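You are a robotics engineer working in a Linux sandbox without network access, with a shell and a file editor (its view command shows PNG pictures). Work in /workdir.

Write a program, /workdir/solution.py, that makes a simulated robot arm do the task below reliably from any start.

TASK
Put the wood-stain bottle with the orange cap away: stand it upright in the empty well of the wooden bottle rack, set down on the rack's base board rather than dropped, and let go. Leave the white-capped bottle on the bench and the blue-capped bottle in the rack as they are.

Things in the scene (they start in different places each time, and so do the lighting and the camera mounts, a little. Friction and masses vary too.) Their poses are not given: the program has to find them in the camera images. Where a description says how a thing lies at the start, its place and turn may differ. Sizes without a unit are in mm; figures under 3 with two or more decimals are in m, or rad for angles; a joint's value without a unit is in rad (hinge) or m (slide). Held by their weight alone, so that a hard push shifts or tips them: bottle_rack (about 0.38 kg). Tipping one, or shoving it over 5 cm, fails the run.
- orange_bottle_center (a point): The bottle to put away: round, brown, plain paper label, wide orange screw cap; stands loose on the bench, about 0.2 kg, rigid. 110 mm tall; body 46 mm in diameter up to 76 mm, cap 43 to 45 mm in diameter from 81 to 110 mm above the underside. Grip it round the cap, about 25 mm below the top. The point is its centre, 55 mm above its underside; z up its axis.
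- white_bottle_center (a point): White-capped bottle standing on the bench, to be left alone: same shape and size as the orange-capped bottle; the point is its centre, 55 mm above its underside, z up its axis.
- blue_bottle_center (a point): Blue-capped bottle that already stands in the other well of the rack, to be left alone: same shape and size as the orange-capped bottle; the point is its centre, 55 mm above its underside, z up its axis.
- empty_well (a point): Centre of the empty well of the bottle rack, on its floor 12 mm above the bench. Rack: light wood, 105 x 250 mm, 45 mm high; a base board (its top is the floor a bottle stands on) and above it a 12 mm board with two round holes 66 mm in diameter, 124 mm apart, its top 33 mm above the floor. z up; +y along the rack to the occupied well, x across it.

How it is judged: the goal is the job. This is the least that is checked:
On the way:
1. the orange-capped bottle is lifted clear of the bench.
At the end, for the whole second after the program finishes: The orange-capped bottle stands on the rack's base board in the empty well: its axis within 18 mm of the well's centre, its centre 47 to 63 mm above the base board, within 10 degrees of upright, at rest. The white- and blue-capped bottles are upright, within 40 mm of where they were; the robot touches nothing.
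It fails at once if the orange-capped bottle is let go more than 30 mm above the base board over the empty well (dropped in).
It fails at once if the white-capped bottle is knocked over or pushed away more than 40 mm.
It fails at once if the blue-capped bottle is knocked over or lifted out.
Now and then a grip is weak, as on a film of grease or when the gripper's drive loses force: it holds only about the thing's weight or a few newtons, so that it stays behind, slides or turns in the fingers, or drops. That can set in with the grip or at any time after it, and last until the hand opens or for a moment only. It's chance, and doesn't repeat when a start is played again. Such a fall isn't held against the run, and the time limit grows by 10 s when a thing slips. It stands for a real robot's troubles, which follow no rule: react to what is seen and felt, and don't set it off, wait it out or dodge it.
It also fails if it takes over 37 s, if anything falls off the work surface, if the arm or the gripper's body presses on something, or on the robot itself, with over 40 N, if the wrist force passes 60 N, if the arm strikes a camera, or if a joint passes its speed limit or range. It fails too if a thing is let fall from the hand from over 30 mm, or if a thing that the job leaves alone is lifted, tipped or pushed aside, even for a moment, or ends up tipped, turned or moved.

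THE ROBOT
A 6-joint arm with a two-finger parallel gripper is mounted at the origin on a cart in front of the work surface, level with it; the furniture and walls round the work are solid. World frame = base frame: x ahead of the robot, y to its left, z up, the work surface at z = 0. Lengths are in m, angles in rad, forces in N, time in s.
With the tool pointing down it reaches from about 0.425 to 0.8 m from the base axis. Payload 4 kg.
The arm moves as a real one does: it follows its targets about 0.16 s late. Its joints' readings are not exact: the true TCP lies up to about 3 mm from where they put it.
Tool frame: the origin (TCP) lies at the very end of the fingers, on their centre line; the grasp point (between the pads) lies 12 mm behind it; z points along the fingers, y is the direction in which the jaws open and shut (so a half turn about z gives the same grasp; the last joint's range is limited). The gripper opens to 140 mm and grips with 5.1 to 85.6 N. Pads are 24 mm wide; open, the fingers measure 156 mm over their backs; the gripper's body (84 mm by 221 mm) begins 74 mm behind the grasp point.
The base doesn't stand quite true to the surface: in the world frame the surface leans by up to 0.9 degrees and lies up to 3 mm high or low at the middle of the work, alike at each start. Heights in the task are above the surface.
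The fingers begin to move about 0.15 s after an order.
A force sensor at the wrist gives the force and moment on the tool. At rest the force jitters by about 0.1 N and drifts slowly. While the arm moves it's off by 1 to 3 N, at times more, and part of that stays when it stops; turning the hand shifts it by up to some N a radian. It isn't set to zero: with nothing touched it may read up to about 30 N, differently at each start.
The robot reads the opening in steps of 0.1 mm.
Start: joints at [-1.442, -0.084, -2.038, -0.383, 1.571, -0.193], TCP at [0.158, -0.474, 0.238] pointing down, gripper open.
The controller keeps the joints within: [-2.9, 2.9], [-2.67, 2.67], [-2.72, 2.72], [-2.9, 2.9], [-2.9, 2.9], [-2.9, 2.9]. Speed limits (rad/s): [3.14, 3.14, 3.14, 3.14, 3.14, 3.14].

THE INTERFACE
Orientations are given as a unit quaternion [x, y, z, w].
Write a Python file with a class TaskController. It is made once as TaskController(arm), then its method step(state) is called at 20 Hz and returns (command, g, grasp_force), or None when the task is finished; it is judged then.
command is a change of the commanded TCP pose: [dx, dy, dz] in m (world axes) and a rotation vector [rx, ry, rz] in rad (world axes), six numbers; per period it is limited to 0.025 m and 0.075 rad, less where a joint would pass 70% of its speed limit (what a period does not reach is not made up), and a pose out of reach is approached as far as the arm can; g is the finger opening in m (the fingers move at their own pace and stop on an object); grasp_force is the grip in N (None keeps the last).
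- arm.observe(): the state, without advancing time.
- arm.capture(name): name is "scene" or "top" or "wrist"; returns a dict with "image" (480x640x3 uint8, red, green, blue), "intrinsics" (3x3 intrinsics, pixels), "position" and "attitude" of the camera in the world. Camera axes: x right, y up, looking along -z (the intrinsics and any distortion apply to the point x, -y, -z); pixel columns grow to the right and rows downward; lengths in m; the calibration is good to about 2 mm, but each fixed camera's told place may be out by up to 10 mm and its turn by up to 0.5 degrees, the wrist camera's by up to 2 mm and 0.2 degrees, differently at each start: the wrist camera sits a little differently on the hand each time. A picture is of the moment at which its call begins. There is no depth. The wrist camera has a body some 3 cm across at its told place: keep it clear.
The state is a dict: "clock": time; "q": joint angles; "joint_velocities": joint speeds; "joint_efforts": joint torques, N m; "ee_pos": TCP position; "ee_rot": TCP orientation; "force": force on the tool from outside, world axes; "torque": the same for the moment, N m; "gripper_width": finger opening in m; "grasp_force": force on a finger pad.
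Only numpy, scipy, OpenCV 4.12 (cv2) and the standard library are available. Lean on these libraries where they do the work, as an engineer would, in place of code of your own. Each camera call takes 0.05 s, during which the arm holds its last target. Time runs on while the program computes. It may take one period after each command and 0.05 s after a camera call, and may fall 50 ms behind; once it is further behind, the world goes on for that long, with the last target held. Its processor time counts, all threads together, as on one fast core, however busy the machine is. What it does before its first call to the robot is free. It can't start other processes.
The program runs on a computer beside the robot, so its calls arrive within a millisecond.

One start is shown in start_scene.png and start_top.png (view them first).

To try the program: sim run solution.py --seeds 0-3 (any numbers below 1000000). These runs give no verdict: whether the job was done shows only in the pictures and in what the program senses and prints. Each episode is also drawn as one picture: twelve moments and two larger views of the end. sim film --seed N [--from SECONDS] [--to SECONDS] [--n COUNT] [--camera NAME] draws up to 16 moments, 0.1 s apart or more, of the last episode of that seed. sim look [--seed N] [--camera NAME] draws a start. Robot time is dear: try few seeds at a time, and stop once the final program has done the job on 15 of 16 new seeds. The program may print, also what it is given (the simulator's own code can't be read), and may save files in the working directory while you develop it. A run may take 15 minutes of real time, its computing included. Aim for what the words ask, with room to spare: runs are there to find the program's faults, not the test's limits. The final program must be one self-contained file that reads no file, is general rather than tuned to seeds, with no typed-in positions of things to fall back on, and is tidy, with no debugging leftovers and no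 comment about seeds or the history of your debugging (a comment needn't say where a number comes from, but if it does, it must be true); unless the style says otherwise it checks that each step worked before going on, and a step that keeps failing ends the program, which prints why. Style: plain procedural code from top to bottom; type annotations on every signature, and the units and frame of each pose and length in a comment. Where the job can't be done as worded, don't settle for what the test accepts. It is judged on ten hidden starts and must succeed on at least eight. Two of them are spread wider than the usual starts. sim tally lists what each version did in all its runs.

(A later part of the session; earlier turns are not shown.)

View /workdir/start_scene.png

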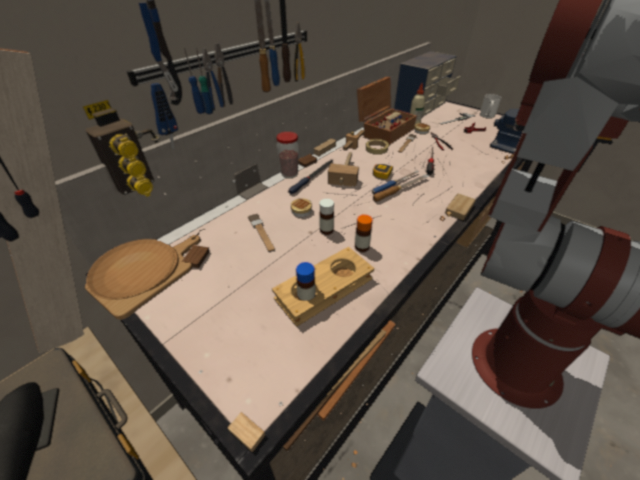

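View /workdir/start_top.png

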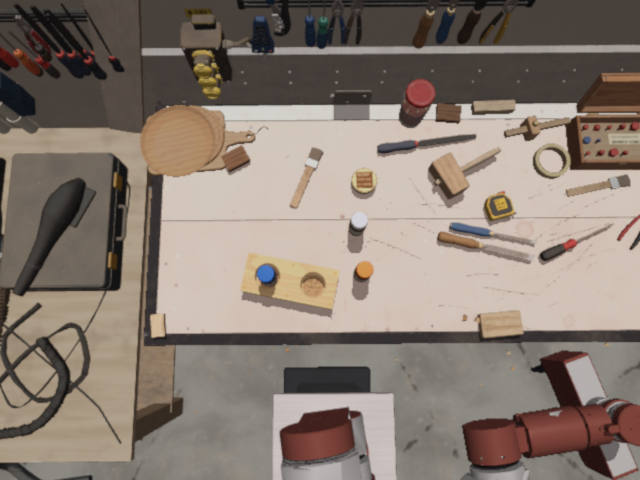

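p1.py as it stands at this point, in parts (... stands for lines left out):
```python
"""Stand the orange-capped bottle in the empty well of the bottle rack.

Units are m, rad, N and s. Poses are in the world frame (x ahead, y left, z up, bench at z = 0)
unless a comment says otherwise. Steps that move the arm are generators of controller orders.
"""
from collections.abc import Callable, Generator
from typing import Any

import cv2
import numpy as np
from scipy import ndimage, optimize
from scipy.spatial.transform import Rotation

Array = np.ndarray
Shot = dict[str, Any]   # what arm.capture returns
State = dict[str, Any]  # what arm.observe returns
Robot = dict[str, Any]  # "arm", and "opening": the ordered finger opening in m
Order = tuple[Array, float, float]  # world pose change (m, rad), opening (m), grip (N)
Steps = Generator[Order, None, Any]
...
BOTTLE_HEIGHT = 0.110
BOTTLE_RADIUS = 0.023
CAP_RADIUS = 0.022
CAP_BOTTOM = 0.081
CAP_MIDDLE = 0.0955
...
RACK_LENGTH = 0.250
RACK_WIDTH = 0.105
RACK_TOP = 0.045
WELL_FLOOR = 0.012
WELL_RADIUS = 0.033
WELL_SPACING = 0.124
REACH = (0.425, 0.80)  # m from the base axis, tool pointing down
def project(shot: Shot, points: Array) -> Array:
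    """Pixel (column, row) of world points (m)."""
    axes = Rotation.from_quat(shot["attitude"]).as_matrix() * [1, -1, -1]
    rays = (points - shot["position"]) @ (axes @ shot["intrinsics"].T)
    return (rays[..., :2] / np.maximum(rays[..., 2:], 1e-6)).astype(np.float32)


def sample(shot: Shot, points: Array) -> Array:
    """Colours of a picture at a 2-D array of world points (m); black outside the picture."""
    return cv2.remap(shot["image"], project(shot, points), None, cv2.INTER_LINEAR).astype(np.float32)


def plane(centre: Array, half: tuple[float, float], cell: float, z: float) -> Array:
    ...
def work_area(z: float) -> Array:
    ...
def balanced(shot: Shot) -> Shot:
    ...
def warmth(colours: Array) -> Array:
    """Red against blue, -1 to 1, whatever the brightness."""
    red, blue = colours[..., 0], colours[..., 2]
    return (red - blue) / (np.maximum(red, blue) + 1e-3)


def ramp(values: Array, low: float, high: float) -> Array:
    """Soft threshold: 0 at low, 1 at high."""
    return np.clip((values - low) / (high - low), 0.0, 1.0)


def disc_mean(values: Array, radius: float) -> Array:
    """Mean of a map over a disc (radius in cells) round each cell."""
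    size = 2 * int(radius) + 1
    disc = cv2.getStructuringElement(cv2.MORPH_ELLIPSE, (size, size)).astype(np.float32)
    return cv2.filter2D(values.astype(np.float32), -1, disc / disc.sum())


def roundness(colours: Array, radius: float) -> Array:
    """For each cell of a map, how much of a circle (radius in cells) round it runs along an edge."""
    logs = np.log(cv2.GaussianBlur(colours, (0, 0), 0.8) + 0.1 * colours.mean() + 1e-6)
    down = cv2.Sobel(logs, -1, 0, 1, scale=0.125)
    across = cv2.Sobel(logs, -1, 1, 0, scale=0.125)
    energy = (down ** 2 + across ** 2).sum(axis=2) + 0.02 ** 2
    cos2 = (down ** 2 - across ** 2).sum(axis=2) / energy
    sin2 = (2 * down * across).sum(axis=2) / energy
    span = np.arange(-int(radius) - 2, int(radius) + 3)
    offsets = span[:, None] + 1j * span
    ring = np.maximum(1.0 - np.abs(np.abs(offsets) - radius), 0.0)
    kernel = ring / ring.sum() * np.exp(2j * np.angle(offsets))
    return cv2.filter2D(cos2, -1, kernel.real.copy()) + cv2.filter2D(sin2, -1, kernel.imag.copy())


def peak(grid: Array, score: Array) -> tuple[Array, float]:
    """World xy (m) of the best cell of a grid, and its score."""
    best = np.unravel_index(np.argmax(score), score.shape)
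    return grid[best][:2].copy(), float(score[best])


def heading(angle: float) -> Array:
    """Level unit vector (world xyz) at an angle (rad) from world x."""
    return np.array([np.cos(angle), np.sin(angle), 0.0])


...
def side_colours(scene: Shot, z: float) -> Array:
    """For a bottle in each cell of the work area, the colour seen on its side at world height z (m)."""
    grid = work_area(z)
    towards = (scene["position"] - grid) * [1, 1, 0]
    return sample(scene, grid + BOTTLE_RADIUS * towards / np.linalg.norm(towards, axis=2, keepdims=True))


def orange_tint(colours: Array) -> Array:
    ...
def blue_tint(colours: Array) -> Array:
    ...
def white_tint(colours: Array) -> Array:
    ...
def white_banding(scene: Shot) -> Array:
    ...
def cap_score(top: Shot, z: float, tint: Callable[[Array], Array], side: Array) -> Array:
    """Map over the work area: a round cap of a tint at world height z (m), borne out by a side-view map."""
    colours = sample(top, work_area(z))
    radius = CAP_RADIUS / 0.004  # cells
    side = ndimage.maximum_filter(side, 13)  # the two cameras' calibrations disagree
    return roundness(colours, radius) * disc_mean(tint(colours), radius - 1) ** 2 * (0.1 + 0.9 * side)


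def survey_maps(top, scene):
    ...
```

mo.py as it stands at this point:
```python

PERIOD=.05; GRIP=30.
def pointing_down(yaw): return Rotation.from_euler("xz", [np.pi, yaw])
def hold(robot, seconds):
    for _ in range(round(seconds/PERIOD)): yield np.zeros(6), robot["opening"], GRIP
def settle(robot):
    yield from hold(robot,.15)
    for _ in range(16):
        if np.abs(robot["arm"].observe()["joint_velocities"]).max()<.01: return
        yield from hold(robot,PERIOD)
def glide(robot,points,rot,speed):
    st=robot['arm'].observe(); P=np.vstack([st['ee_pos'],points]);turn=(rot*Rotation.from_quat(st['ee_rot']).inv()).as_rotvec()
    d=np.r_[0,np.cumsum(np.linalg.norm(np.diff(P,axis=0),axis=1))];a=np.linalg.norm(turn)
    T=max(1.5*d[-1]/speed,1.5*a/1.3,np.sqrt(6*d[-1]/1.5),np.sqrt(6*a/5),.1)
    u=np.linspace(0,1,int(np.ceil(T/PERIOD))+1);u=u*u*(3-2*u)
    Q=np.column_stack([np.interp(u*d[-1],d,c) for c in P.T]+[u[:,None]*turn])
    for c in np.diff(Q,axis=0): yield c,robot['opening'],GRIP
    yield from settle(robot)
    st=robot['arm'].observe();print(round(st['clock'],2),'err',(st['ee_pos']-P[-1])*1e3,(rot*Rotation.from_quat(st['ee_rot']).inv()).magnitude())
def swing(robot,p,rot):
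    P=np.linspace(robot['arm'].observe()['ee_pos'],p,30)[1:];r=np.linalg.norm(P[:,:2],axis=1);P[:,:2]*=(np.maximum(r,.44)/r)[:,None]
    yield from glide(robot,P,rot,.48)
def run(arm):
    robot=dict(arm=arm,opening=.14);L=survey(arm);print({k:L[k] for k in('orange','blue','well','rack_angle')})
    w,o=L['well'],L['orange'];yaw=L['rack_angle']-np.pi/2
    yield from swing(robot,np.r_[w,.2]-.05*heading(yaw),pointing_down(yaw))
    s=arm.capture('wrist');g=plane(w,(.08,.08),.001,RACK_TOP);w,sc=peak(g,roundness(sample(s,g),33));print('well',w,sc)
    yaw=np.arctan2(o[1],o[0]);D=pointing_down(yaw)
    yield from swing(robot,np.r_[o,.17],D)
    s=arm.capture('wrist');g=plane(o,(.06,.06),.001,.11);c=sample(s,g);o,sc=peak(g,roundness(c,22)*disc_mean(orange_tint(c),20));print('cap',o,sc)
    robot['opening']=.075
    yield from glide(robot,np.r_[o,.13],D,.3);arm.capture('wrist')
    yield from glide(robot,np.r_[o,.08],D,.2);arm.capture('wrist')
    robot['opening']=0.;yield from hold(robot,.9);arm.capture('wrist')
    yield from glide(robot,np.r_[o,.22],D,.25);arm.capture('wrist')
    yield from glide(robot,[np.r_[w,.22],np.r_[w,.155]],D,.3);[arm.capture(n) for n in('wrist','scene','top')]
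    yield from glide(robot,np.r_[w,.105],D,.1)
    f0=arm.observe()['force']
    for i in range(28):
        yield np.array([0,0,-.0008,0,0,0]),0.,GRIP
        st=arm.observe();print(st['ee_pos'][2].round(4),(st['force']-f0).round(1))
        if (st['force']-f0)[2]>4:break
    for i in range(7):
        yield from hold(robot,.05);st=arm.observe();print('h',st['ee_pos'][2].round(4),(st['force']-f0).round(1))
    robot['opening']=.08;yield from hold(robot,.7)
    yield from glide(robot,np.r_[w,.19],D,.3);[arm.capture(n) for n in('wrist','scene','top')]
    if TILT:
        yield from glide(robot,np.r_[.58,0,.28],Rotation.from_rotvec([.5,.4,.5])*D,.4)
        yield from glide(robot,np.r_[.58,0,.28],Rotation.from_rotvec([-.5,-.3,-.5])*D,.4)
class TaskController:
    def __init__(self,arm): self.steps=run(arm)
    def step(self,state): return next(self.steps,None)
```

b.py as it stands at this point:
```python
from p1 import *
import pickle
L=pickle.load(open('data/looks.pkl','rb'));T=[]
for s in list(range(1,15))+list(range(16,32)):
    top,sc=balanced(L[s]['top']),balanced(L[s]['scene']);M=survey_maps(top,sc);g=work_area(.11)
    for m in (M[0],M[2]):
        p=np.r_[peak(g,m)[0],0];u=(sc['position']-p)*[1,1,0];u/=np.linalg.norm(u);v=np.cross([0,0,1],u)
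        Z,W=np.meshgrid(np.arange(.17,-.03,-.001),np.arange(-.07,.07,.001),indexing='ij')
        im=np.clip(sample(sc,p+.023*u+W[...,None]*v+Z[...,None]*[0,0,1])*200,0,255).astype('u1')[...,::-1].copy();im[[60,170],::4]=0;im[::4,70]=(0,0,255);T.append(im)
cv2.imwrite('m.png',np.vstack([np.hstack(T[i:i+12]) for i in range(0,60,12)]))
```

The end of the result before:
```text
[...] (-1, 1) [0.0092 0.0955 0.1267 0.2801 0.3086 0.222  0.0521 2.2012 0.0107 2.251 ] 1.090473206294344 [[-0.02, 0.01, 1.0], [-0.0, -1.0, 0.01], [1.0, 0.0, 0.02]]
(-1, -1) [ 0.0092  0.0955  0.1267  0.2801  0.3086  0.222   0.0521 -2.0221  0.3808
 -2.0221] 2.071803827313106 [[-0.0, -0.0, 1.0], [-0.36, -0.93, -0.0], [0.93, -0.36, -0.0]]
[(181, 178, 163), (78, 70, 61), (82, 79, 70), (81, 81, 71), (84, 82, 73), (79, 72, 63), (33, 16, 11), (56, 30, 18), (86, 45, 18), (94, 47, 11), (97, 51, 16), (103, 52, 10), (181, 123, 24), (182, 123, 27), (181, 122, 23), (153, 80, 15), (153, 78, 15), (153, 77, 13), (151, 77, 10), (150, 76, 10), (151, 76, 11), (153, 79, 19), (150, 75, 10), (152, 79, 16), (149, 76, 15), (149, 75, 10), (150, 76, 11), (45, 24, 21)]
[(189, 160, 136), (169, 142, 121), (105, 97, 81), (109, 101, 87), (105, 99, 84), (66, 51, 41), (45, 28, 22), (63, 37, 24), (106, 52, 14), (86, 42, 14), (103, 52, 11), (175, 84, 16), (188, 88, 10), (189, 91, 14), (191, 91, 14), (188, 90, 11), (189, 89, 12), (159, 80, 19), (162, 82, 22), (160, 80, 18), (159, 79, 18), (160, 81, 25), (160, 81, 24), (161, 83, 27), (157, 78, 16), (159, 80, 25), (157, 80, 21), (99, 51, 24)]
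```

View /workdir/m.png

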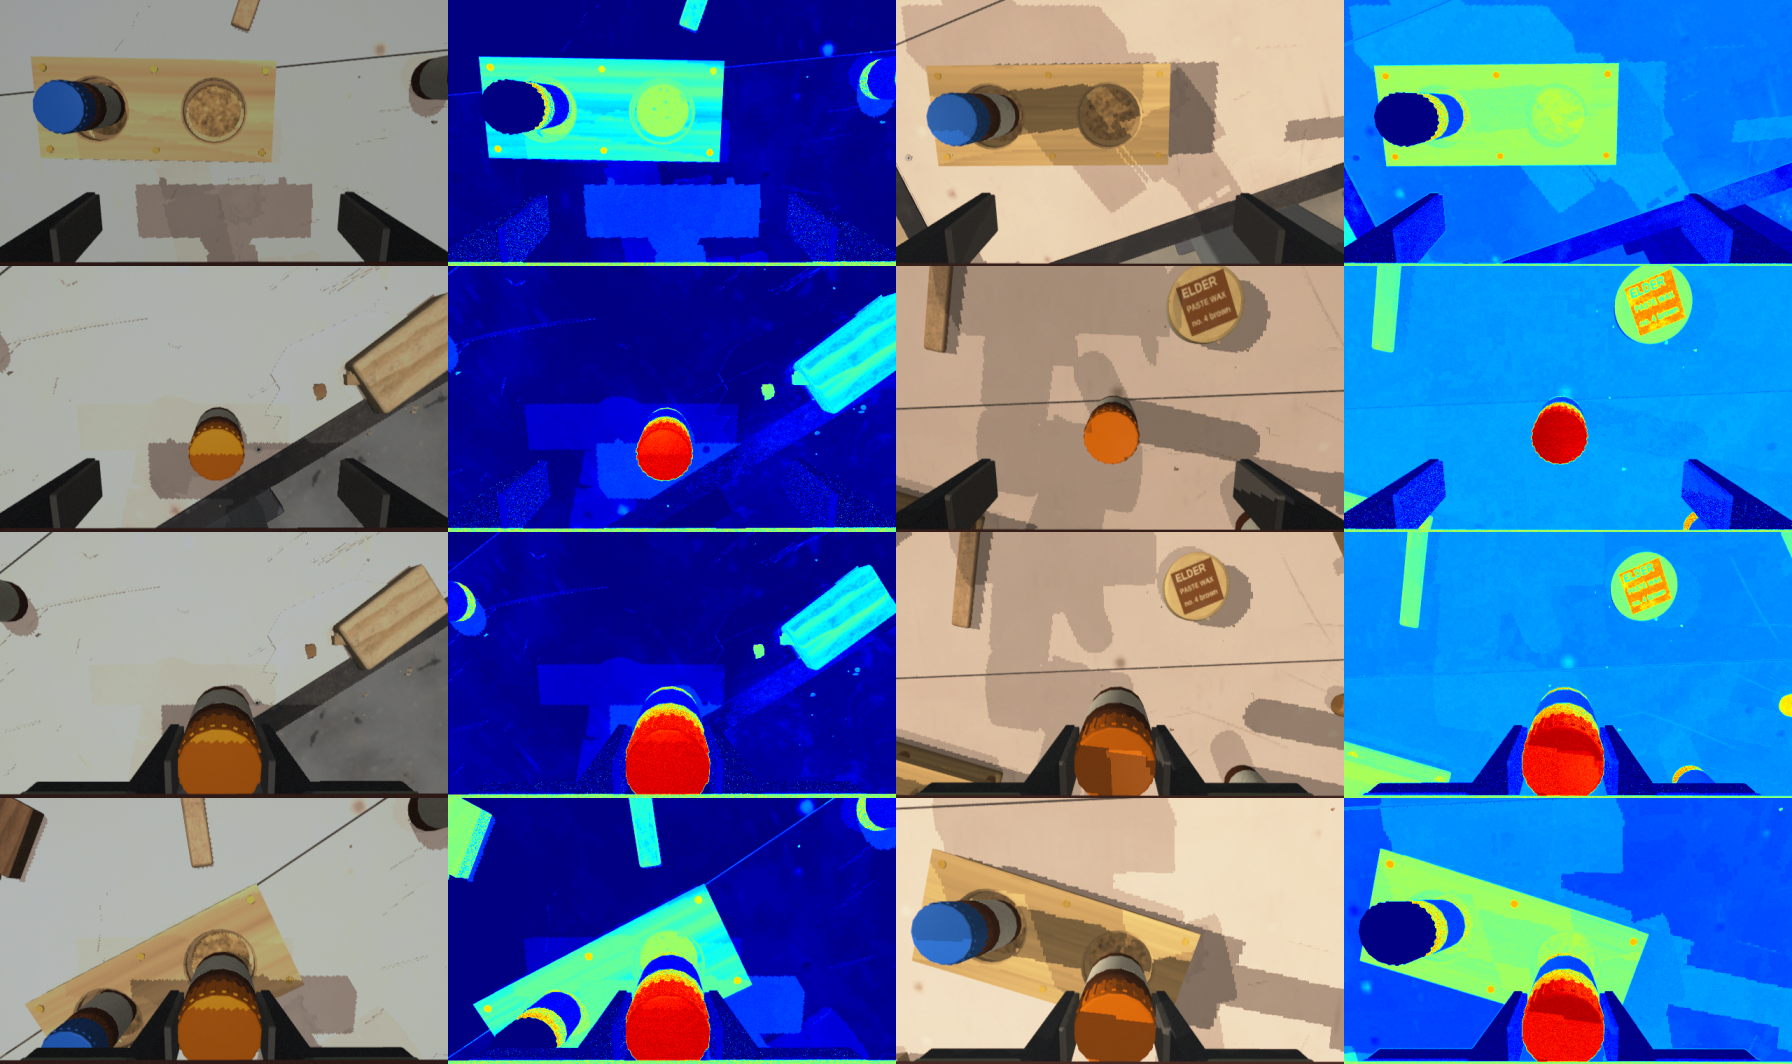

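```bash
cd /workdir; cat > solution.py <<'E'
"""Stand the orange-capped bottle in the empty well of the bottle rack.

The fixed cameras give the layout, the wrist camera the exact well and cap, and the force sensor the
moment of touch-down. A bottle that slips is found again and picked up, standing or lying.

Units are m, rad, N and s. Poses are in the world frame (x ahead, y left, z up, bench at z = 0)
unless a comment says otherwise. A bottle's pose is the middle of its cap and the unit vector up its
axis. Steps that move the arm are generators of controller orders.
"""
from collections.abc import Callable, Generator
from typing import Any

import cv2
import numpy as np
from scipy import ndimage, optimize, spatial
from scipy.spatial.transform import Rotation

Array = np.ndarray
Shot = dict[str, Any]    # what arm.capture returns
Robot = dict[str, Any]   # "arm"; "opening": ordered finger opening (m); "holding": bottle in the hand
Layout = dict[str, Any]  # "well", "others" (bottles to avoid): world xy (m); "rack_angle": rad from world x
Bottle = tuple[Array, Array]        # world: middle of the cap (m), unit vector up the axis
Order = tuple[Array, float, float]  # world pose change (m, rad), finger opening (m), grip (N)
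Steps = Generator[Order, None, Any]

# Bottles: m, heights along the axis from the underside.
BOTTLE_HEIGHT = 0.110
BOTTLE_RADIUS = 0.023
CAP_RADIUS = 0.022
CAP_LENGTH = 0.029
CAP_MIDDLE = BOTTLE_HEIGHT - CAP_LENGTH / 2
GRIP_HEIGHT = 0.092

# Rack: m, heights above the bench.
RACK_LENGTH = 0.250
RACK_WIDTH = 0.105
RACK_TOP = 0.045
WELL_FLOOR = 0.012
WELL_RADIUS = 0.033
WELL_SPACING = 0.124

# Arm: lengths along its links, m.
SHOULDER_HEIGHT = 0.3016
SIDE_OFFSET = 0.0957  # base axis to the plane in which the wrist moves
WRIST_LINK = 0.2271   # fourth joint to the tool axis
TOOL_LENGTH = 0.2605  # wrist link to the TCP
PAD_DEPTH = 0.012     # TCP to the grasp point

# Outline of the part-open fingers, the gripper's body and the camera: tool frame, m.
HAND_POINTS = np.array(
    [(x, side * y, z) for x in (-0.012, 0.012) for side in (-1, 1) for y, z in ((0.046, 0), (0.053, -0.04))]
    + [(x, y, z) for x in (-0.042, 0, 0.042) for y in np.linspace(-0.11, 0.11, 7) for z in (-0.082, -0.12, -0.16)]
    + [(0.085, 0, -0.18)])

PERIOD = 0.05          # s
GRIP = 40.0            # N
PART_OPEN = 0.075      # finger opening round the cap, m
WIDE_OPEN = 0.140      # finger opening that frees the wrist camera's view, m
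REACH = (0.43, 0.78)   # distance from the base axis kept in travel, m
LOW_CARRY = 0.080      # world z of the bottle's underside that clears the rack, m
HIGH_CARRY = 0.155     # world z of the bottle's underside that clears the other bottles, m
TRAVEL_HEIGHT = 0.190  # world z of the empty hand's TCP in travel, m
MAP_CELL = 0.004       # cell of the maps made from the fixed cameras, m
LAST_ROW = 360         # the gripper's body fills the wrist picture below this row
ATTEMPTS = 4
UP = np.array([0.0, 0.0, 1.0])
ANGLES = np.linspace(-np.pi, np.pi, 24, endpoint=False)     # rad
COMPASS = np.column_stack([np.cos(ANGLES), np.sin(ANGLES)])  # unit vectors in a plane


# ---------------------------------------------------------------- pictures

def heading(angle: float) -> Array:
    """Level unit vector (world xyz) at an angle (rad) from world x."""
    return np.array([np.cos(angle), np.sin(angle), 0.0])


def camera_matrix(shot: Shot) -> Array:
    """Matrix that takes a world direction from the camera to homogeneous pixels."""
    return shot["intrinsics"] @ (Rotation.from_quat(shot["attitude"]).as_matrix() * [1, -1, -1]).T


def project(shot: Shot, points: Array) -> Array:
    """Pixel (column, row) of world points (m)."""
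    rays = (points - shot["position"]) @ camera_matrix(shot).T
    return rays[..., :2] / np.maximum(rays[..., 2:], 1e-6)


def back_project(shot: Shot, pixel: Array, z: float) -> Array:
    """World point (m) at height z (m) that is seen at a pixel (column, row)."""
    ray = np.linalg.solve(camera_matrix(shot), np.append(pixel, 1.0))
    return shot["position"] + ray * (z - shot["position"][2]) / ray[2]


def sample(shot: Shot, points: Array) -> Array:
    """Colours of a picture at a 2-D array of world points (m); black outside the picture."""
    return cv2.remap(shot["image"], project(shot, points).astype(np.float32), None, cv2.INTER_LINEAR)


def plane(centre: Array, half: tuple[float, float], cell: float, z: float) -> Array:
    """Level grid of world points round centre (xy); half its extent, its cell and its height in m."""
    x, y = (c + np.arange(-h, h + cell / 2, cell) for c, h in zip(centre, half))
    return np.stack(np.meshgrid(x, y, [z], indexing="ij"), axis=-1)[:, :, 0]


def work_area(z: float) -> Array:
    """Grid of world points (m) at height z (m) that covers what the arm reaches of the bench."""
    return plane(np.array([0.58, 0.0]), (0.28, 0.60), MAP_CELL, z)


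def photograph(arm: Any, camera: str) -> Shot:
    """Take a picture and scale its colours so that the lit bench is (1, 1, 1)."""
    shot = arm.capture(camera)
    colours = sample(shot, work_area(0.0)[::4, ::4]).reshape(-1, 3)
    brightness = colours.sum(axis=1)
    lit = brightness >= np.median(brightness[brightness >= min(1, brightness.max())])
    bench = np.maximum(np.median(colours[lit], axis=0), 1.0)
    return {**shot, "image": shot["image"] / bench.astype(np.float32)}


def ramp(values: Array, low: float, high: float) -> Array:
    """Soft threshold: 0 at low, 1 at high."""
    return np.clip((values - low) / (high - low), 0.0, 1.0)


def warmth(colours: Array) -> Array:
    """Red against blue, -1 to 1, whatever the brightness."""
    red, blue = colours[..., 0], colours[..., 2]
    return (red - blue) / (np.maximum(red, blue) + 1e-3)


def orange_tint(colours: Array) -> Array:
    """How orange colours are, 0 to 1."""
    return ramp(warmth(colours), 0.25, 0.45)


def blue_tint(colours: Array) -> Array:
    """How blue colours are, 0 to 1."""
    return ramp(warmth(colours), -0.25, -0.45)


def white_tint(colours: Array) -> Array:
    """How white colours are, 0 to 1."""
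    return ramp(colours.min(axis=2), 0.55, 0.8) * ramp(warmth(colours), 0.12, 0.03)


def disc_mean(values: Array, radius: float) -> Array:
    """Mean of a map over a disc (radius in cells) round each cell."""
    size = 2 * int(radius) + 1
    disc = cv2.getStructuringElement(cv2.MORPH_ELLIPSE, (size, size)).astype(np.float32)
    return cv2.filter2D(values.astype(np.float32), -1, disc / disc.sum())


def roundness(colours: Array, radius: float) -> Array:
    """For each cell of a map, how much of a circle (radius in cells) round it runs along an edge."""
    logs = np.log(cv2.GaussianBlur(colours, (0, 0), 0.8) + 0.08)
    down = cv2.Sobel(logs, -1, 0, 1, scale=0.125)
    across = cv2.Sobel(logs, -1, 1, 0, scale=0.125)
    energy = (down ** 2 + across ** 2).sum(axis=2) + 0.02 ** 2
    cos2 = (down ** 2 - across ** 2).sum(axis=2) / energy  # doubled angle: an edge's sign does not count
    sin2 = (2 * down * across).sum(axis=2) / energy
    span = np.arange(-int(radius) - 2, int(radius) + 3)
    offsets = span[:, None] + 1j * span
    ring = np.maximum(1.0 - np.abs(np.abs(offsets) - radius), 0.0)
    kernel = ring / ring.sum() * np.exp(2j * np.angle(offsets))
    return cv2.filter2D(cos2, -1, kernel.real.copy()) + cv2.filter2D(sin2, -1, kernel.imag.copy())


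def peak(grid: Array, score: Array) -> tuple[Array, float]:
    """World xy (m) of the best cell of a grid, and its score."""
    best = np.unravel_index(np.argmax(score), score.shape)
    return grid[best][:2].copy(), float(score[best])


# ---------------------------------------------------------------- the layout, from the fixed cameras

def side_colours(scene: Shot, z: float) -> Array:
    """For a bottle in each cell of the work area, the colour seen on its side at world height z (m)."""
    grid = work_area(z)
    towards = (scene["position"] - grid) * [1, 1, 0]
    return sample(scene, grid + BOTTLE_RADIUS * towards / np.linalg.norm(towards, axis=2, keepdims=True))


def white_banding(scene: Shot) -> Array:
    """Map over the work area: a white lid, a dark neck between grey cap and label, and a dark foot."""
    heights = (0.124, 0.094, 0.070, 0.048, 0.025, 0.006)  # world z, m; the lid shows above the near side
    lid, cap, neck, label, hem, foot = (side_colours(scene, z) for z in heights)
    necked = ramp(neck[..., 1] / (np.minimum(cap, label)[..., 1] + 1e-3), 0.9, 0.7)
    footed = ramp(foot[..., 1] / (hem[..., 1] + 1e-3), 1.0, 0.85)
    even = ramp(np.abs(label - hem).max(axis=2), 0.2, 0.08)
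    grey = ramp(np.maximum(np.abs(warmth(cap)), np.abs(warmth(label))), 0.35, 0.22)
    return disc_mean(white_tint(lid) * necked * grey * (0.5 + 0.5 * footed * even), 1)


def cap_score(top: Shot, z: float, tint: Callable[[Array], Array], side: Array) -> Array:
    """Map over the work area: a round cap of a tint at world height z (m), borne out by a side-view map."""
    colours = sample(top, work_area(z))
    radius = CAP_RADIUS / MAP_CELL
    side = ndimage.maximum_filter(side, 13)  # allows for the two cameras' calibration errors
    return roundness(colours, radius) * disc_mean(tint(colours), radius - 1) ** 2 * (0.1 + 0.9 * side)


def outside_rack(offsets: Array, angle: float) -> Array:
    """Level distance (m) outside a rack turned by angle (rad), of world offsets (m) from its middle."""
    return np.maximum(np.abs(offsets @ heading(angle)) - RACK_LENGTH / 2,
                      np.abs(offsets @ heading(angle + np.pi / 2)) - RACK_WIDTH / 2)


def fit_rack(top: Shot, blue: Array) -> tuple[Array, float, float]:
    """Fit the rack's outline round the blue cap (world xy, m).

    Returns the empty well (world xy, m), the angle from it to the other well (rad from world x), and a score.
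    """
    grid = plane(blue, (0.24, 0.24), MAP_CELL, RACK_TOP)
    shifts = plane(blue, (4 * MAP_CELL, 4 * MAP_CELL), MAP_CELL, RACK_TOP)  # the bottle may stand off-centre
    wood = ramp(warmth(sample(top, grid)), 0.08, 0.16)
    offsets = grid[4:-4, 4:-4] - np.append(blue, RACK_TOP)
    fits = []
    for angle in np.radians(np.arange(-180, 180, 3)):
        outside = outside_rack(offsets + WELL_SPACING / 2 * heading(angle), angle)
        template = (-np.sign(outside) * (np.abs(outside) < 0.016)).astype(np.float32)
        occupied, score = peak(shifts, cv2.matchTemplate(wood, template, cv2.TM_CCORR) / np.sum(template > 0))
        fits.append((occupied - WELL_SPACING * heading(angle)[:2], angle, score))
    return fits[np.argmax([score for _, _, score in fits])]


def survey(arm: Any) -> tuple[Array, Layout]:
    """Rough place of the orange-capped bottle (world xy, m) and the layout round it."""
    grid = work_area(BOTTLE_HEIGHT)
    blue_top = WELL_FLOOR + BOTTLE_HEIGHT  # world z, m
    for _ in range(ATTEMPTS):
        top, scene = photograph(arm, "top"), photograph(arm, "scene")
        orange_side = disc_mean(ramp(warmth(side_colours(scene, BOTTLE_HEIGHT)), 0.4, 0.6), 3)
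        orange, orange_score = peak(grid, cap_score(top, BOTTLE_HEIGHT, orange_tint, orange_side))
        blue_side = disc_mean(blue_tint(side_colours(scene, blue_top)), 3)
        blue, blue_score = peak(grid, cap_score(top, blue_top, blue_tint, blue_side))
        white = cap_score(top, BOTTLE_HEIGHT, white_tint, white_banding(scene))
        white[np.linalg.norm(grid[..., :2] - orange, axis=2) < 2 * BOTTLE_RADIUS] = 0.0
        well, rack_angle, rack_score = fit_rack(top, blue)
        if min(orange_score, blue_score, rack_score) > 0.3 and white.max() > 0.12:
            whites = grid[white > 0.75 * white.max()][:, :2]  # the white cap is faint: avoid each likely place
            return orange, {"well": well, "rack_angle": rack_angle, "others": np.vstack([blue, whites])}
    raise RuntimeError("the fixed cameras do not show the three bottles and the rack")


# ---------------------------------------------------------------- close views, from the wrist camera

def find_rim(shot: Shot, near: Array) -> Array | None:
    """Centre of the well's rim close to a point (both world xy, m)."""
    grid = plane(near, (0.07, 0.07), 0.001, RACK_TOP)
    score = roundness(sample(shot, grid), WELL_RADIUS / 0.001)
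    centre, best = peak(grid[35:-35, 35:-35], score[35:-35, 35:-35])
    return centre if best > 0.5 else None


def find_standing(shot: Shot, foot: Array) -> Bottle | None:
    """The orange-capped bottle, if it stands upright level with and close to foot (world xyz, m)."""
    grid = plane(foot, (0.06, 0.06), 0.001, foot[2] + BOTTLE_HEIGHT)
    colours = sample(shot, grid)
    rings = np.max([roundness(colours, CAP_RADIUS / 0.001 + cells) for cells in (-1, 0)], axis=0)
    centre, best = peak(grid, rings * disc_mean(orange_tint(colours), 20))
    return (np.append(centre, foot[2] + CAP_MIDDLE), UP) if best > 0.55 else None


def cap_pixels(shot: Shot) -> Array | None:
    """Pixels (column, row) on the hull of the most vividly orange patch that is large enough to be the cap."""
    colours = cv2.GaussianBlur(shot["image"][:LAST_ROW], (0, 0), 0.7)
    warm = warmth(colours)
    mask = (warm > 0.6) & (colours[..., 1] - colours[..., 2] > 0.25 * colours[..., 0])
    labels, count = ndimage.label(cv2.morphologyEx(mask.astype(np.uint8), cv2.MORPH_OPEN, np.ones((5, 5))))
    areas = np.bincount(labels.ravel())[1:]
    vivid = np.bincount(labels.ravel(), warm.ravel())[1:] / areas * (areas > 500)
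    if count == 0 or vivid.max() < 0.68:
        return None
    return cv2.convexHull(cv2.findNonZero(np.uint8(labels == 1 + np.argmax(vivid))))[:, 0].astype(float)


def seen_outline(pixels: Array) -> Array:
    """How far (pixels) a patch extends in each compass direction; NaN where the view cuts it off."""
    extents = pixels @ COMPASS.T
    columns, rows = pixels[extents.argmax(axis=0)].T
    whole = (columns > 1) & (columns < 638) & (rows > 1) & (rows < LAST_ROW - 2)
    return np.where(whole, extents.max(axis=0) + 0.5, np.nan)


def axis_frame(axis: Array) -> Rotation:
    """World orientation whose z is the given unit vector and whose y is level."""
    return Rotation.from_euler("ZY", [np.arctan2(axis[1], axis[0]), np.arccos(np.clip(axis[2], -1, 1))])


def model_outline(shot: Shot, cap: Array, frame: Rotation) -> Array:
    """How far (pixels) a cap with a world pose (m) would extend in each compass direction."""
    rims = np.column_stack([np.tile(CAP_RADIUS * COMPASS, (2, 1)),
                            np.repeat([-CAP_LENGTH / 2, CAP_LENGTH / 2], len(COMPASS))])  # cap frame, m
    return (project(shot, cap + frame.apply(rims)) @ COMPASS.T).max(axis=0)


def outline_misfit(pose: Array, frame: Rotation, shots: list[Shot], outlines: list[Array]) -> Array:
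    """Pixel errors of a cap pose: world xyz (m), then turns (rad) about the x and y of frame."""
    turned = frame * Rotation.from_rotvec(np.append(pose[3:], 0.0))
    return np.nan_to_num(np.concatenate([model_outline(shot, pose[:3], turned) - outline
                                         for shot, outline in zip(shots, outlines)]))


def body_match(shots: list[Shot], cap: Array, axis: Array) -> float:
    """How dark (0 to 1) the pictures are where a bottle with this world pose (m) has its neck and foot."""
    centres = cap + np.outer(np.array([0.004, 0.066, 0.072]) - CAP_MIDDLE, axis)  # world, m
    darkness = []
    for shot in shots:
        towards = np.cross(axis, np.cross(shot["position"] - cap, axis))
        side = centres + BOTTLE_RADIUS * towards / np.linalg.norm(towards)
        darkness.append(ramp(sample(shot, side[None])[..., 1], 0.6, 0.15))
    return float(np.mean(darkness))


def fit_bottle(shots: list[Shot]) -> Bottle | None:
    """The bottle in any attitude, from its cap's outline in views from different places."""
    patches = [cap_pixels(shot) for shot in shots]
    if any(patch is None for patch in patches):
        return None
    outlines = [seen_outline(patch) for patch in patches]
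    start = np.append(back_project(shots[-1], patches[-1].mean(axis=0), 0.06), [0.0, 0.0])
    frames = [axis_frame(axis) for axis in (UP, *map(heading, np.radians([0, 45, 90, 135])))]
    fits = [optimize.least_squares(outline_misfit, start, args=(frame, shots, outlines), loss="soft_l1",
                                   x_scale=[0.01, 0.01, 0.01, 0.2, 0.2], max_nfev=25) for frame in frames]
    best = np.argmin([fit.cost for fit in fits])
    cap, turn = fits[best].x[:3], np.append(fits[best].x[3:], 0.0)
    axis = (frames[best] * Rotation.from_rotvec(turn)).apply(UP)
    if np.abs(fits[best].fun).mean() > 2.0 or not 0.005 < cap[2] < 0.16:
        return None
    axis = axis if axis[2] > 0 else -axis
    if cap[2] > 0.08 and axis[2] > np.cos(0.25):
        return cap, UP
    if cap[2] < 0.08 and body_match(shots, cap, -axis) > body_match(shots, cap, axis):
        axis = -axis
    return cap, axis


def slide_in_hand(before: Shot, now: Shot, bottle: Bottle) -> tuple[float, bool]:
    """How far (m) the bottle has slid down its axis since it was gripped, and whether it shifted at all.

    The bottle's world pose is that in the earlier picture.
    """
    patches = cap_pixels(before), cap_pixels(now)
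    if any(patch is None for patch in patches):
        return 0.0, False
    cap, axis = bottle
    slides = np.arange(0.0, CAP_LENGTH, 0.002)  # m
    models = np.array([model_outline(before, cap - slide * axis, axis_frame(axis)) for slide in slides])
    change = seen_outline(patches[1]) - seen_outline(patches[0])
    misfits = np.nanmean(np.abs(models - models[0] - change), axis=1)  # pixels
    slide = float(slides[np.argmin(misfits)])
    return slide, bool(slide > 0.007 or misfits.min() > 4.0)


# ---------------------------------------------------------------- planning

def free_space(layout: Layout, points: Array) -> Array:
    """Distance (m) of world points (m) from the rack and the other bottles."""
    middle = np.append(layout["well"], 0.0) + WELL_SPACING / 2 * heading(layout["rack_angle"])
    rack = np.maximum(outside_rack(points - middle, layout["rack_angle"]), points[..., 2] - RACK_TOP)
    beside = spatial.KDTree(layout["others"]).query(points[..., :2])[0] - BOTTLE_RADIUS
    return np.minimum(rack, np.maximum(beside, points[..., 2] - WELL_FLOOR - BOTTLE_HEIGHT))


def grip_position(bottle: Bottle, rotation: Rotation) -> Array:
    """World TCP position (m) at which a hand with a world orientation grips the bottle's cap."""
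    cap, axis = bottle
    return cap + (GRIP_HEIGHT - CAP_MIDDLE) * axis + rotation.apply(PAD_DEPTH * UP)


def rate_grips(layout: Layout, bottle: Bottle, rotations: Rotation) -> tuple[Array, Array]:
    """For world hand orientations on the bottle: a cost (infinite if impossible) and the wrist's angles (rad)."""
    tcp = grip_position(bottle, rotations)  # world, m
    fingers = rotations.apply(UP)
    wrist = tcp - TOOL_LENGTH * fingers     # world, m
    radius = np.maximum(np.linalg.norm(wrist[:, :2], axis=1), SIDE_OFFSET)
    base = Rotation.from_rotvec(np.outer(np.arctan2(wrist[:, 1], wrist[:, 0]) - np.arcsin(SIDE_OFFSET / radius), UP))
    flange = Rotation.from_matrix([[0, 0, 1], [0, -1, 0], [1, 0, 0]])
    angles = (base.inv() * rotations * flange).as_euler("YZX")  # the link's pitch, its roll, the last joint
    link = WRIST_LINK * (base * Rotation.from_euler("y", angles[:, :1])).apply(UP)  # world, m
    joint = base.inv().apply(wrist - link) - SHOULDER_HEIGHT * UP  # fourth joint: turning shoulder frame, m
    span = np.hypot(joint[:, 0], joint[:, 2])

    hand_points = tcp[:, None] + HAND_POINTS @ rotations.inv().as_matrix()          # world, m
    link_points = wrist[:, None] - np.linspace(0, 1, 5)[:, None] * link[:, None]  # world, m
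    link_room = np.minimum(free_space(layout, link_points), link_points[..., 2] - 0.04) - 0.06
    room = np.minimum(free_space(layout, hand_points).min(axis=1), link_room.min(axis=1))  # m
    possible = ((room > 0.003) & (joint[:, 0] > 0.155) & (span < 0.605)
                & (np.abs(angles[:, 2]) < 2.5) & (fingers[:, 2] < -0.4))
    return np.where(possible, 2.0 * ramp(room, 0.035, 0.0) + ramp(span, 0.55, 0.605), np.inf), angles


def plan_grip(layout: Layout, bottle: Bottle) -> tuple[Rotation, Rotation]:
    """World hand orientations in which to take the bottle and, with the same grip, to stand it in the well."""
    axis = bottle[1]
    placed = np.append(layout["well"], WELL_FLOOR + CAP_MIDDLE), UP
    jaws_fit = (axis[2] > 0.75) | (np.abs(np.sin(ANGLES)) < 0.01)  # a lying bottle needs level jaws
    lowest, plan = np.inf, None
    for lean in np.radians([0, 20, -20, 35, -35, 45, -45, 55, -55, 65, -65]):  # fingers against the axis
        places = Rotation.from_euler("ZYX", [(spin, lean, np.pi) for spin in ANGLES])
        picks = axis_frame(axis) * places[jaws_fit]
        pick_cost, pick_angles = rate_grips(layout, bottle, picks)
        place_cost, place_angles = rate_grips(layout, placed, places)
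        turning = spatial.distance.cdist(pick_angles, place_angles)
        cost = (pick_cost + 0.3 * np.abs(pick_angles[:, 2]))[:, None] + place_cost + 0.3 * turning
        cost += 4.0 * (lean ** 2 + np.arccos(np.clip(-picks.apply(UP)[:, 2:], -1, 1)) ** 2) + abs(lean)
        cost[turning > 2.8] = np.inf
        pick, place = np.unravel_index(np.argmin(cost), cost.shape)
        if cost[pick, place] < lowest:
            lowest, plan = cost[pick, place], (picks[pick], places[place])
    if plan is None:
        raise RuntimeError("the bottle is where the hand cannot take it and stand it in the well")
    return plan


def plan_route(layout: Layout, bottle: Bottle) -> tuple[Array, float]:
    """Way to the well: a point to pass (world xy, m) and the world z (m) of the bottle's underside.

    A standing bottle goes round the other bottles if there is room; otherwise it goes over them.
    """
    start, goal = bottle[0][:2], layout["well"]
    middle = (start + goal) / 2
    vias = plane(middle, (0.24, 0.24), 0.02, 0.0)[..., :2].reshape(-1, 2)
    routes = np.concatenate([np.linspace(start, vias, 20), np.linspace(vias, goal, 20)])  # world xy, m
    gap = spatial.KDTree(layout["others"]).query(routes)[0].min(axis=0) - 2 * BOTTLE_RADIUS
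    radii = np.linalg.norm(routes, axis=2)
    reachable = (radii.min(axis=0) > REACH[0] - 0.02) & (radii.max(axis=0) < REACH[1] + 0.02)
    over_bench = vias[:, 0] > min(start[0], goal[0]) - 0.03
    usable = (gap > 0.02) & reachable & over_bench
    if bottle[1][2] < 0.99 or not usable.any():
        return middle, HIGH_CARRY
    length = np.linalg.norm(vias - start, axis=1) + np.linalg.norm(vias - goal, axis=1)
    cost = length + 0.05 * np.linalg.norm(vias - middle, axis=1) - 5.0 * np.minimum(gap, 0.055)
    return vias[usable][np.argmin(cost[usable])], LOW_CARRY


# ---------------------------------------------------------------- moving

def pause(robot: Robot, seconds: float) -> Steps:
    """Hold the commanded pose."""
    for _ in range(round(seconds / PERIOD)):
        yield np.zeros(6), robot["opening"], GRIP


def settle(robot: Robot) -> Steps:
    """Wait until the arm has caught up with its target."""
    yield from pause(robot, 0.15)
    for _ in range(16):
        if np.abs(robot["arm"].observe()["joint_velocities"]).max() < 0.015:
            return
        yield from pause(robot, PERIOD)


def lost(robot: Robot) -> bool:
    """Whether the fingers have shut further than the bottle they should hold allows."""
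    return robot["holding"] and robot["arm"].observe()["gripper_width"] < 0.034


def glide(robot: Robot, points: Array | list[Array], rotation: Rotation, speed: float) -> Steps:
    """Move the TCP through world points (m) at up to speed (m/s), turning to a world orientation.

    Returns False if it stopped early, because it met something or the bottle left the hand.
    """
    start = robot["arm"].observe()
    path = np.vstack([start["ee_pos"], points])
    along = np.append(0.0, np.cumsum(np.linalg.norm(np.diff(path, axis=0), axis=1)))  # m
    turn = (rotation * Rotation.from_quat(start["ee_rot"]).inv()).as_rotvec()           # world, rad
    angle = np.linalg.norm(turn)
    duration = max(1.5 * along[-1] / speed, 2.0 * np.sqrt(along[-1]), 1.4 * angle, 1.1 * np.sqrt(angle), PERIOD)
    phase = np.linspace(0.0, 1.0, int(np.ceil(duration / PERIOD)) + 1)
    share = phase ** 2 * (3.0 - 2.0 * phase)
    targets = np.column_stack([np.interp(share * along[-1], along, values) for values in path.T]
                              + [np.outer(share, turn)])
    targets = ndimage.uniform_filter1d(np.pad(targets, ((1, 1), (0, 0)), "edge"), 3, axis=0)  # rounds corners
    for change, target in zip(np.diff(targets, axis=0), targets[1:]):
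        yield change, robot["opening"], GRIP
        state = robot["arm"].observe()
        blocked = np.linalg.norm(state["force"] - start["force"]) > 18.0
        if blocked:
            yield np.append(state["ee_pos"] - target[:3], np.zeros(3)), robot["opening"], GRIP
        if blocked or lost(robot):
            yield from settle(robot)
            return False
    yield from settle(robot)
    return not lost(robot)


def travel(robot: Robot, position: Array, rotation: Rotation) -> Steps:
    """Take the empty hand to a world TCP pose (m) above the things, keeping off the robot's base."""
    points = np.linspace(robot["arm"].observe()["ee_pos"], position, 30)
    radii = np.linalg.norm(points[:, :2], axis=1, keepdims=True)
    points[:, :2] *= np.maximum(radii, min(REACH[0], radii[0, 0], radii[-1, 0])) / radii
    if not (yield from glide(robot, points, rotation, 0.48)):
        raise RuntimeError("the hand met an obstacle in travel")


def look(robot: Robot, point: Array, height: float, offset: tuple[float, float] = (0.0, 0.0)) -> Steps:
    """Point the hand down over a point (world xy, m) and return a wrist picture.

    The TCP is at world z height (m), and off the point by offset (m): away from the base, and to the left.
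    """
    yaw = np.arctan2(point[1], point[0])
    radius = np.clip(np.linalg.norm(point[:2]) + offset[0], *REACH)
    position = radius * heading(yaw) + offset[1] * heading(yaw + np.pi / 2) + height * UP
    yield from travel(robot, position, Rotation.from_euler("ZX", [yaw, np.pi]))
    return photograph(robot["arm"], "wrist")


def touch_down(robot: Robot, expected: float) -> Steps:
    """Lower the bottle until it rests, which is expected at a TCP height (world z, m).

    Returns how far (m) above that height the hand stopped.
    """
    start = state = robot["arm"].observe()
    target = start["ee_pos"][2]  # world z, m
    while target > expected - 0.018 and not lost(robot):
        step = PERIOD * (0.045 if target > expected + 0.012 else 0.016)  # m
        target -= step
        yield np.append(-step * UP, np.zeros(3)), robot["opening"], GRIP
        state = robot["arm"].observe()
        if state["force"][2] - start["force"][2] > 4.5:
            yield from pause(robot, 0.2)  # a touch outlasts the sensor's errors in motion
            state = robot["arm"].observe()
            if state["force"][2] - start["force"][2] > 6.0:
                yield np.append(0.6 * (state["ee_pos"][2] - target) * UP, np.zeros(3)), robot["opening"], GRIP
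                break
    yield from pause(robot, 0.1)
    return state["ee_pos"][2] - expected


def let_go(robot: Robot) -> Steps:
    """Open the fingers and raise the hand straight up."""
    robot.update(opening=PART_OPEN, holding=False)
    for _ in range(30):
        yield from pause(robot, PERIOD)
        state = robot["arm"].observe()
        if state["gripper_width"] > PART_OPEN - 0.005:
            break
    else:
        raise RuntimeError("the fingers do not open")
    above = np.append(state["ee_pos"][:2], max(state["ee_pos"][2], TRAVEL_HEIGHT))  # world, m
    if not (yield from glide(robot, above, Rotation.from_quat(state["ee_rot"]), 0.3)):
        raise RuntimeError("the hand caught on something as it rose")


# ---------------------------------------------------------------- the steps of the job

def measure_well(robot: Robot, near: Array) -> Steps:
    """Look straight down into the well near a point and return its centre (both world xy, m), or None."""
    for sideways in (0.0, 0.03):  # m
        shot = yield from look(robot, near, TRAVEL_HEIGHT, (-0.055, sideways))
        centre = find_rim(shot, near)
        if centre is not None:
            return centre
    return None


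def search_bottle(robot: Robot, near: Array) -> Steps:
    """Find the bottle, standing or not, starting over a point (world xy, m); return its world pose."""
    robot["opening"] = WIDE_OPEN
    for offset in ((-0.09, 0.0), (-0.09, 0.22), (-0.09, -0.22), (-0.22, 0.0)):  # m
        shot = yield from look(robot, near, 0.30, offset)
        for sideways in (0.06, -0.06, 0.06):  # m; two views agree only once the bottle is at rest
            patch = cap_pixels(shot)
            if patch is None:
                break
            earlier = shot
            shot = yield from look(robot, back_project(shot, patch.mean(axis=0), 0.05), 0.21, (-0.06, sideways))
            bottle = fit_bottle([earlier, shot])
            if bottle is not None:
                return bottle
    raise RuntimeError("the orange-capped bottle cannot be found")


def grip_bottle(robot: Robot, bottle: Bottle, rotation: Rotation) -> Steps:
    """Close the hand, in a world orientation, round the cap; return whether it has a firm hold."""
    position = grip_position(bottle, rotation)  # world, m
    entry = position + 0.045 * way_out(bottle)  # world, m
    robot["opening"] = PART_OPEN
    yield from travel(robot, np.append(entry[:2], max(entry[2], 0.16)), rotation)
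    if not (yield from glide(robot, [entry, position], rotation, 0.15)):
        return False
    robot.update(opening=0.0, holding=True)
    yield from pause(robot, 0.5)
    state = robot["arm"].observe()
    return abs(state["gripper_width"] - 2 * CAP_RADIUS) < 0.006 and state["grasp_force"] > GRIP / 2


def way_out(bottle: Bottle) -> Array:
    """World direction in which to lift the bottle: along its axis, or straight up if it lies."""
    return bottle[1] if bottle[1][2] > 0.75 else UP


def transfer(robot: Robot, layout: Layout, bottle: Bottle) -> Steps:
    """One try at taking the bottle to the well, up to the moment of letting go.

    Returns where the bottle's underside should now be (world xyz, m), or None if that is not known.
    """
    pick, place = plan_grip(layout, bottle)  # world orientations
    via, height = plan_route(layout, bottle)
    origin = bottle[0] - CAP_MIDDLE * UP if bottle[1][2] > 0.99 else None  # world, m
    hold = GRIP_HEIGHT * UP + place.apply(PAD_DEPTH * UP)  # upright bottle's underside to the TCP: world, m
    picked = grip_position(bottle, pick)                   # world TCP positions, m
    clear = picked + 0.045 * way_out(bottle)
    lifted = np.append(clear[:2], max(clear[2], height + hold[2]))
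    over_well = np.append(layout["well"], height) + hold

    if not (yield from grip_bottle(robot, bottle, pick)):
        print("No firm hold on the cap.")
        return origin
    gripped = photograph(robot["arm"], "wrist")

    arrived = yield from glide(robot, [clear, lifted], pick, 0.2)
    slide, shifted = slide_in_hand(gripped, photograph(robot["arm"], "wrist"), bottle)
    if shifted or not arrived:
        print("The bottle slipped as it was lifted.")
        yield from touch_down(robot, picked[2] + slide)
        return origin

    if (yield from glide(robot, [np.append(via + hold[:2], lifted[2]), over_well], place, 0.25)):
        slide, _ = slide_in_hand(gripped, photograph(robot["arm"], "wrist"), bottle)
        if height > LOW_CARRY:
            yield from glide(robot, over_well + (LOW_CARRY + slide - height) * UP, place, 0.2)
        short = yield from touch_down(robot, WELL_FLOOR + hold[2] + slide)  # m
        if short < 0.02 and not lost(robot):
            return np.append(layout["well"], WELL_FLOOR)

    if not lost(robot):
        print("The bottle met something short of the well's floor; taking it back.")
        here = robot["arm"].observe()["ee_pos"]
        back = [np.append(point[:2], HIGH_CARRY + hold[2]) for point in (here, picked)]  # world, m
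        if (yield from glide(robot, back, pick, 0.25)) and (yield from glide(robot, picked + 0.04 * UP, pick, 0.2)):
            yield from touch_down(robot, picked[2] + slide)
        elif not lost(robot):
            raise RuntimeError("the bottle is caught and cannot be set down")
    if lost(robot):
        print("The bottle slipped out of the hand.")
    return None


def put_away(robot: Robot) -> Steps:
    """The whole job; raises RuntimeError if a step keeps failing."""
    orange, layout = survey(robot["arm"])
    well = yield from measure_well(robot, layout["well"])
    if well is None:
        raise RuntimeError("the wrist camera does not show the empty well")
    layout["well"] = well

    shot = yield from look(robot, orange, 0.17)
    bottle = find_standing(shot, np.append(orange, 0.0))
    if bottle is None:
        bottle = yield from search_bottle(robot, orange)
    else:
        layout["others"] += bottle[0][:2] - orange  # the top camera errs alike for all the caps

    for _ in range(ATTEMPTS):
        foot = yield from transfer(robot, layout, bottle)  # world, m
        yield from let_go(robot)
        released = robot["arm"].observe()["ee_pos"][:2]    # world xy, m
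        bottle = None
        if foot is not None:
            shot = yield from look(robot, foot, TRAVEL_HEIGHT)
            bottle = find_standing(shot, foot)
        if bottle is None:
            if np.linalg.norm(released - layout["well"]) < 0.12:  # a fall may have nudged the rack
                well = yield from measure_well(robot, layout["well"])
                layout["well"] = layout["well"] if well is None else well
            bottle = yield from search_bottle(robot, released)
        error = bottle[0] - np.append(layout["well"], WELL_FLOOR + CAP_MIDDLE)  # world, m
        if foot is not None and bottle[1][2] > 0.99 and np.linalg.norm(error) < 0.014:
            print(f"The bottle stands in the well, {1000 * np.linalg.norm(error[:2]):.0f} mm from its centre.")
            return
    raise RuntimeError(f"the bottle does not stand in the well after {ATTEMPTS} tries")


class TaskController:
    """Hands the orders of put_away to the robot, one each period."""

    def __init__(self, arm: Any) -> None:
        self.orders = put_away({"arm": arm, "opening": WIDE_OPEN, "holding": False})

    def step(self, state: dict[str, Any]) -> Order | None:
        try:
            return next(self.orders, None)
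        except RuntimeError as reason:
            print(f"Stopped: {reason}.")
            return None
E
python3 - <<'E'
from solution import *
import pickle,glob,time
np.set_printoptions(precision=4,suppress=True)
L=pickle.load(open('data/looks.pkl','rb'))
class A:
    def __init__(s,d): s.d=d
    def capture(s,n): return s.d[n]
for k in L:
    o,l=survey(A(L[k]));b=(np.r_[o,CAP_MIDDLE],UP);t=time.time();p,q=plan_grip(l,b);v,h=plan_route(l,b)
    print(k,o,l['others'][1:].mean(0).round(2),np.ptp(l['others'][1:],axis=0),p.as_euler('ZYX',True)[:2].round(),q.as_euler('ZYX',True)[:2].round(),(v-(o+l['well'])/2).round(2),h,round(time.time()-t,2))
for f in sorted(glob.glob('data/run*')):
    log,sh=pickle.load(open(f,'rb'));W=[photograph(A({n:c}),n) for n,s,c in sh if n=='wrist']
    t=time.time();b=fit_bottle(W[1:3]);print(b,time.time()-t,find_standing(W[1],b[0]*[1,1,0]),slide_in_hand(W[4],W[5],b),slide_in_hand(W[4],W[6],b))
E
```

```text
1 [ 0.476 -0.052] [ 0.53 -0.16] [0.008 0.012] [-15.   0.] [15.  0.] [-0. -0.] 0.08 0.03
2 [ 0.52  -0.092] [0.48 0.01] [0.008 0.008] [-15.   0.] [30.  0.] [ 0.14 -0.08] 0.08 0.03
3 [ 0.472 -0.244] [ 0.53 -0.04] [0.004 0.008] [-45.   0.] [0. 0.] [-0.02  0.02] 0.08 0.03
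4 [0.696 0.008] [ 0.53 -0.18] [0.012 0.012] [0. 0.] [15.  0.] [-0. -0.] 0.08 0.04
5 [ 0.464 -0.076] [0.46 0.03] [0.012 0.012] [-45.   0.] [-30.   0.] [-0.   -0.06] 0.08 0.04
6 [ 0.372 -0.252] [ 0.6  -0.09] [0.012 0.012] [-45.   0.] [0. 0.] [-0. -0.] 0.08 0.03
7 [ 0.484 -0.004] [ 0.48 -0.25] [0.012 0.008] [-15.   0.] [15.  0.] [-0. -0.] 0.08 0.02
8 [ 0.404 -0.252] [ 0.46 -0.07] [0.012 0.008] [-45.   0.] [15.  0.] [ 0.14 -0.1 ] 0.08 0.03
9 [ 0.52 -0.06] [ 0.47 -0.01] [0.012 0.016] [-45.   0.] [-15.   0.] [0. 0.] 0.155 0.03
10 [ 0.6  -0.04] [ 0.55 -0.19] [0.008 0.008] [-15.   0.] [0. 0.] [-0. -0.] 0.08 0.04
11 [ 0.52  -0.008] [ 0.59 -0.22] [0.008 0.004] [-15.   0.] [15.  0.] [-0. -0.] 0.08 0.04
12 [0.7   0.092] [ 0.51 -0.22] [0.012 0.012] [0. 0.] [15.  0.] [-0. -0.] 0.08 0.04
13 [0.66  0.112] [ 0.48 -0.2 ] [0.008 0.008] [0. 0.] [15.  0.] [-0. -0.] 0.08 0.04
14 [0.512 0.068] [ 0.52 -0.15] [0.008 0.008] [0. 0.] [15.  0.] [-0. -0.] 0.08 0.06
15 [ 0.628 -0.008] [ 0.53 -0.16] [0.012 0.012] [-15.   0.] [15.  0.] [-0. -0.] 0.08 0.03
16 [0.436 0.028] [ 0.51 -0.16] [0.012 0.012] [-15.   0.] [15.  0.] [-0. -0.] 0.08 0.04
17 [ 0.556 -0.04 ] [ 0.46 -0.12] [0.012 0.012] [-15.   0.] [15.  0.] [-0. -0.] 0.08 0.05
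18 [0.552 0.008] [ 0.61 -0.2 ] [0.008 0.008] [-15.   0.] [0. 0.] [-0. -0.] 0.08 0.04
19 [0.572 0.008] [ 0.52 -0.23] [0.008 0.008] [-15.   0.] [0. 0.] [-0. -0.] 0.08 0.04
20 [ 0.532 -0.216] [ 0.57 -0.02] [0.008 0.008] [-30.   0.] [15.  0.] [ 0.18 -0.02] 0.08 0.04
21 [ 0.64 -0.22] [ 0.57 -0.04] [0.008 0.008] [-30.   0.] [0. 0.] [-0.1  -0.08] 0.08 0.05
22 [0.44  0.048] [ 0.55 -0.2 ] [0.012 0.012] [0. 0.] [15.  0.] [-0. -0.] 0.08 0.03
23 [ 0.596 -0.024] [ 0.47 -0.19] [0.004 0.004] [-15.   0.] [15.  0.] [-0. -0.] 0.08 0.02
24 [ 0.588 -0.18 ] [ 0.54 -0.01] [0.012 0.012] [-30.   0.] [15.  0.] [-0.04 -0.1 ] 0.08 0.04
25 [ 0.428 -0.144] [ 0.51 -0.1 ] [0.032 0.04 ] [15.  0.] [60.  0.] [-0.04 -0.12] 0.08 0.03
26 [0.64 0.  ] [ 0.6  -0.21] [0.012 0.012] [-15.   0.] [0. 0.] [-0. -0.] 0.08 0.04
27 [ 0.584 -0.1  ] [ 0.55 -0.17] [0.008 0.012] [45.  0.] [75.  0.] [-0. -0.] 0.08 0.04
28 [ 0.492 -0.064] [ 0.61 -0.18] [0.012 0.012] [-15.   0.] [30.  0.] [-0. -0.] 0.08 0.04
29 [ 0.412 -0.048] [ 0.58 -0.19] [0.012 0.004] [-15.   0.] [0. 0.] [-0. -0.] 0.08 0.04
30 [ 0.508 -0.212] [ 0.49 -0.05] [0.008 0.008] [-30.   0.] [0. 0.] [0.16 0.02] 0.08 0.04
31 [ 0.636 -0.012] [ 0.58 -0.22] [0.008 0.012] [-15.   0.] [0. 0.] [-0. -0.] 0.08 0.04
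32 [ 0.624 -0.068] [0.59 0.01] [0.016 0.012] [-45.   0.] [-15.   0.] [-0.02 -0.14] 0.08 0.03
33 [ 0.584 -0.052] [ 0.62 -0.23] [0.316 0.044] [-15.   0.] [0. 0.] [-0. -0.] 0.08 0.04
34 [ 0.524 -0.18 ] [0.57 0.  ] [0.008 0.008] [-30.   0.] [15.  0.] [-0.02 -0.02] 0.08 0.04
35 [ 0.524 -0.232] [ 0.55 -0.02] [0.008 0.012] [-30.   0.] [0. 0.] [0.1  0.02] 0.08 0.04
36 [ 0.444 -0.088] [ 0.54 -0.2 ] [0.012 0.008] [-30.   0.] [0. 0.] [-0. -0.] 0.08 0.03
37 [ 0.464 -0.1  ] [ 0.51 -0.03] [0.008 0.012] [30.  0.] [60.  0.] [-0.04 -0.06] 0.08 0.03
38 [ 0.56  -0.108] [ 0.55 -0.22] [0.012 0.012] [-30.   0.] [0. 0.] [-0. -0.] 0.08 0.02
39 [ 0.436 -0.268] [ 0.61 -0.04] [0.008 0.012] [-45.   0.] [15.  0.] [-0. -0.] 0.08 0.02
40 [ 0.524 -0.22 ] [ 0.54 -0.01] [0.008 0.008] [-30.   0.] [15.  0.] [-0.04 -0.  ] 0.08 0.03
41 [ 0.452 -0.008] [ 0.54 -0.17] [0.008 0.012] [-15.   0.] [15.  0.] [-0. -0.] 0.08 0.03
42 [ 0.524 -0.068] [ 0.44 -0.07] [0.008 0.012] [-15.   0.] [0. 0.] [-0. -0.] 0.08 0.04
43 [ 0.52  -0.108] [ 0.56 -0.04] [0.012 0.008] [45.  0.] [60.  0.] [ 0.02 -0.06] 0.08 0.02
44 [ 0.528 -0.224] [ 0.54 -0.05] [0.008 0.012] [-30.   0.] [15.  0.] [-0.04 -0.08] 0.08 0.06
45 [ 0.48  -0.088] [ 0.58 -0.17] [0.008 0.016] [-15.   0.] [30.  0.] [-0. -0.] 0.08 0.02
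46 [ 0.608 -0.232] [ 0.5  -0.03] [0.012 0.012] [-30.   0.] [0. 0.] [-0. -0.] 0.08 0.02
47 [ 0.42 -0.04] [ 0.57 -0.14] [0.016 0.012] [-15.   0.] [15.  0.] [-0. -0.] 0.08 0.04
48 [ 0.596 -0.16 ] [ 0.62 -0.08] [0.008 0.008] [-75.   0.] [-30.   0.] [-0.   -0.18] 0.08 0.05
(array([ 0.3711, -0.2461,  0.096 ]), array([0., 0., 1.])) 0.13149809837341309 (array([ 0.3701, -0.2451,  0.0955]), array([0., 0., 1.])) (0.0, False) (0.0, False)
(array([ 0.6043, -0.0271,  0.0902]), array([0., 0., 1.])) 0.08234882354736328 (array([ 0.6043, -0.0271,  0.0955]), array([0., 0., 1.])) (0.0, False) (0.0, False)
```

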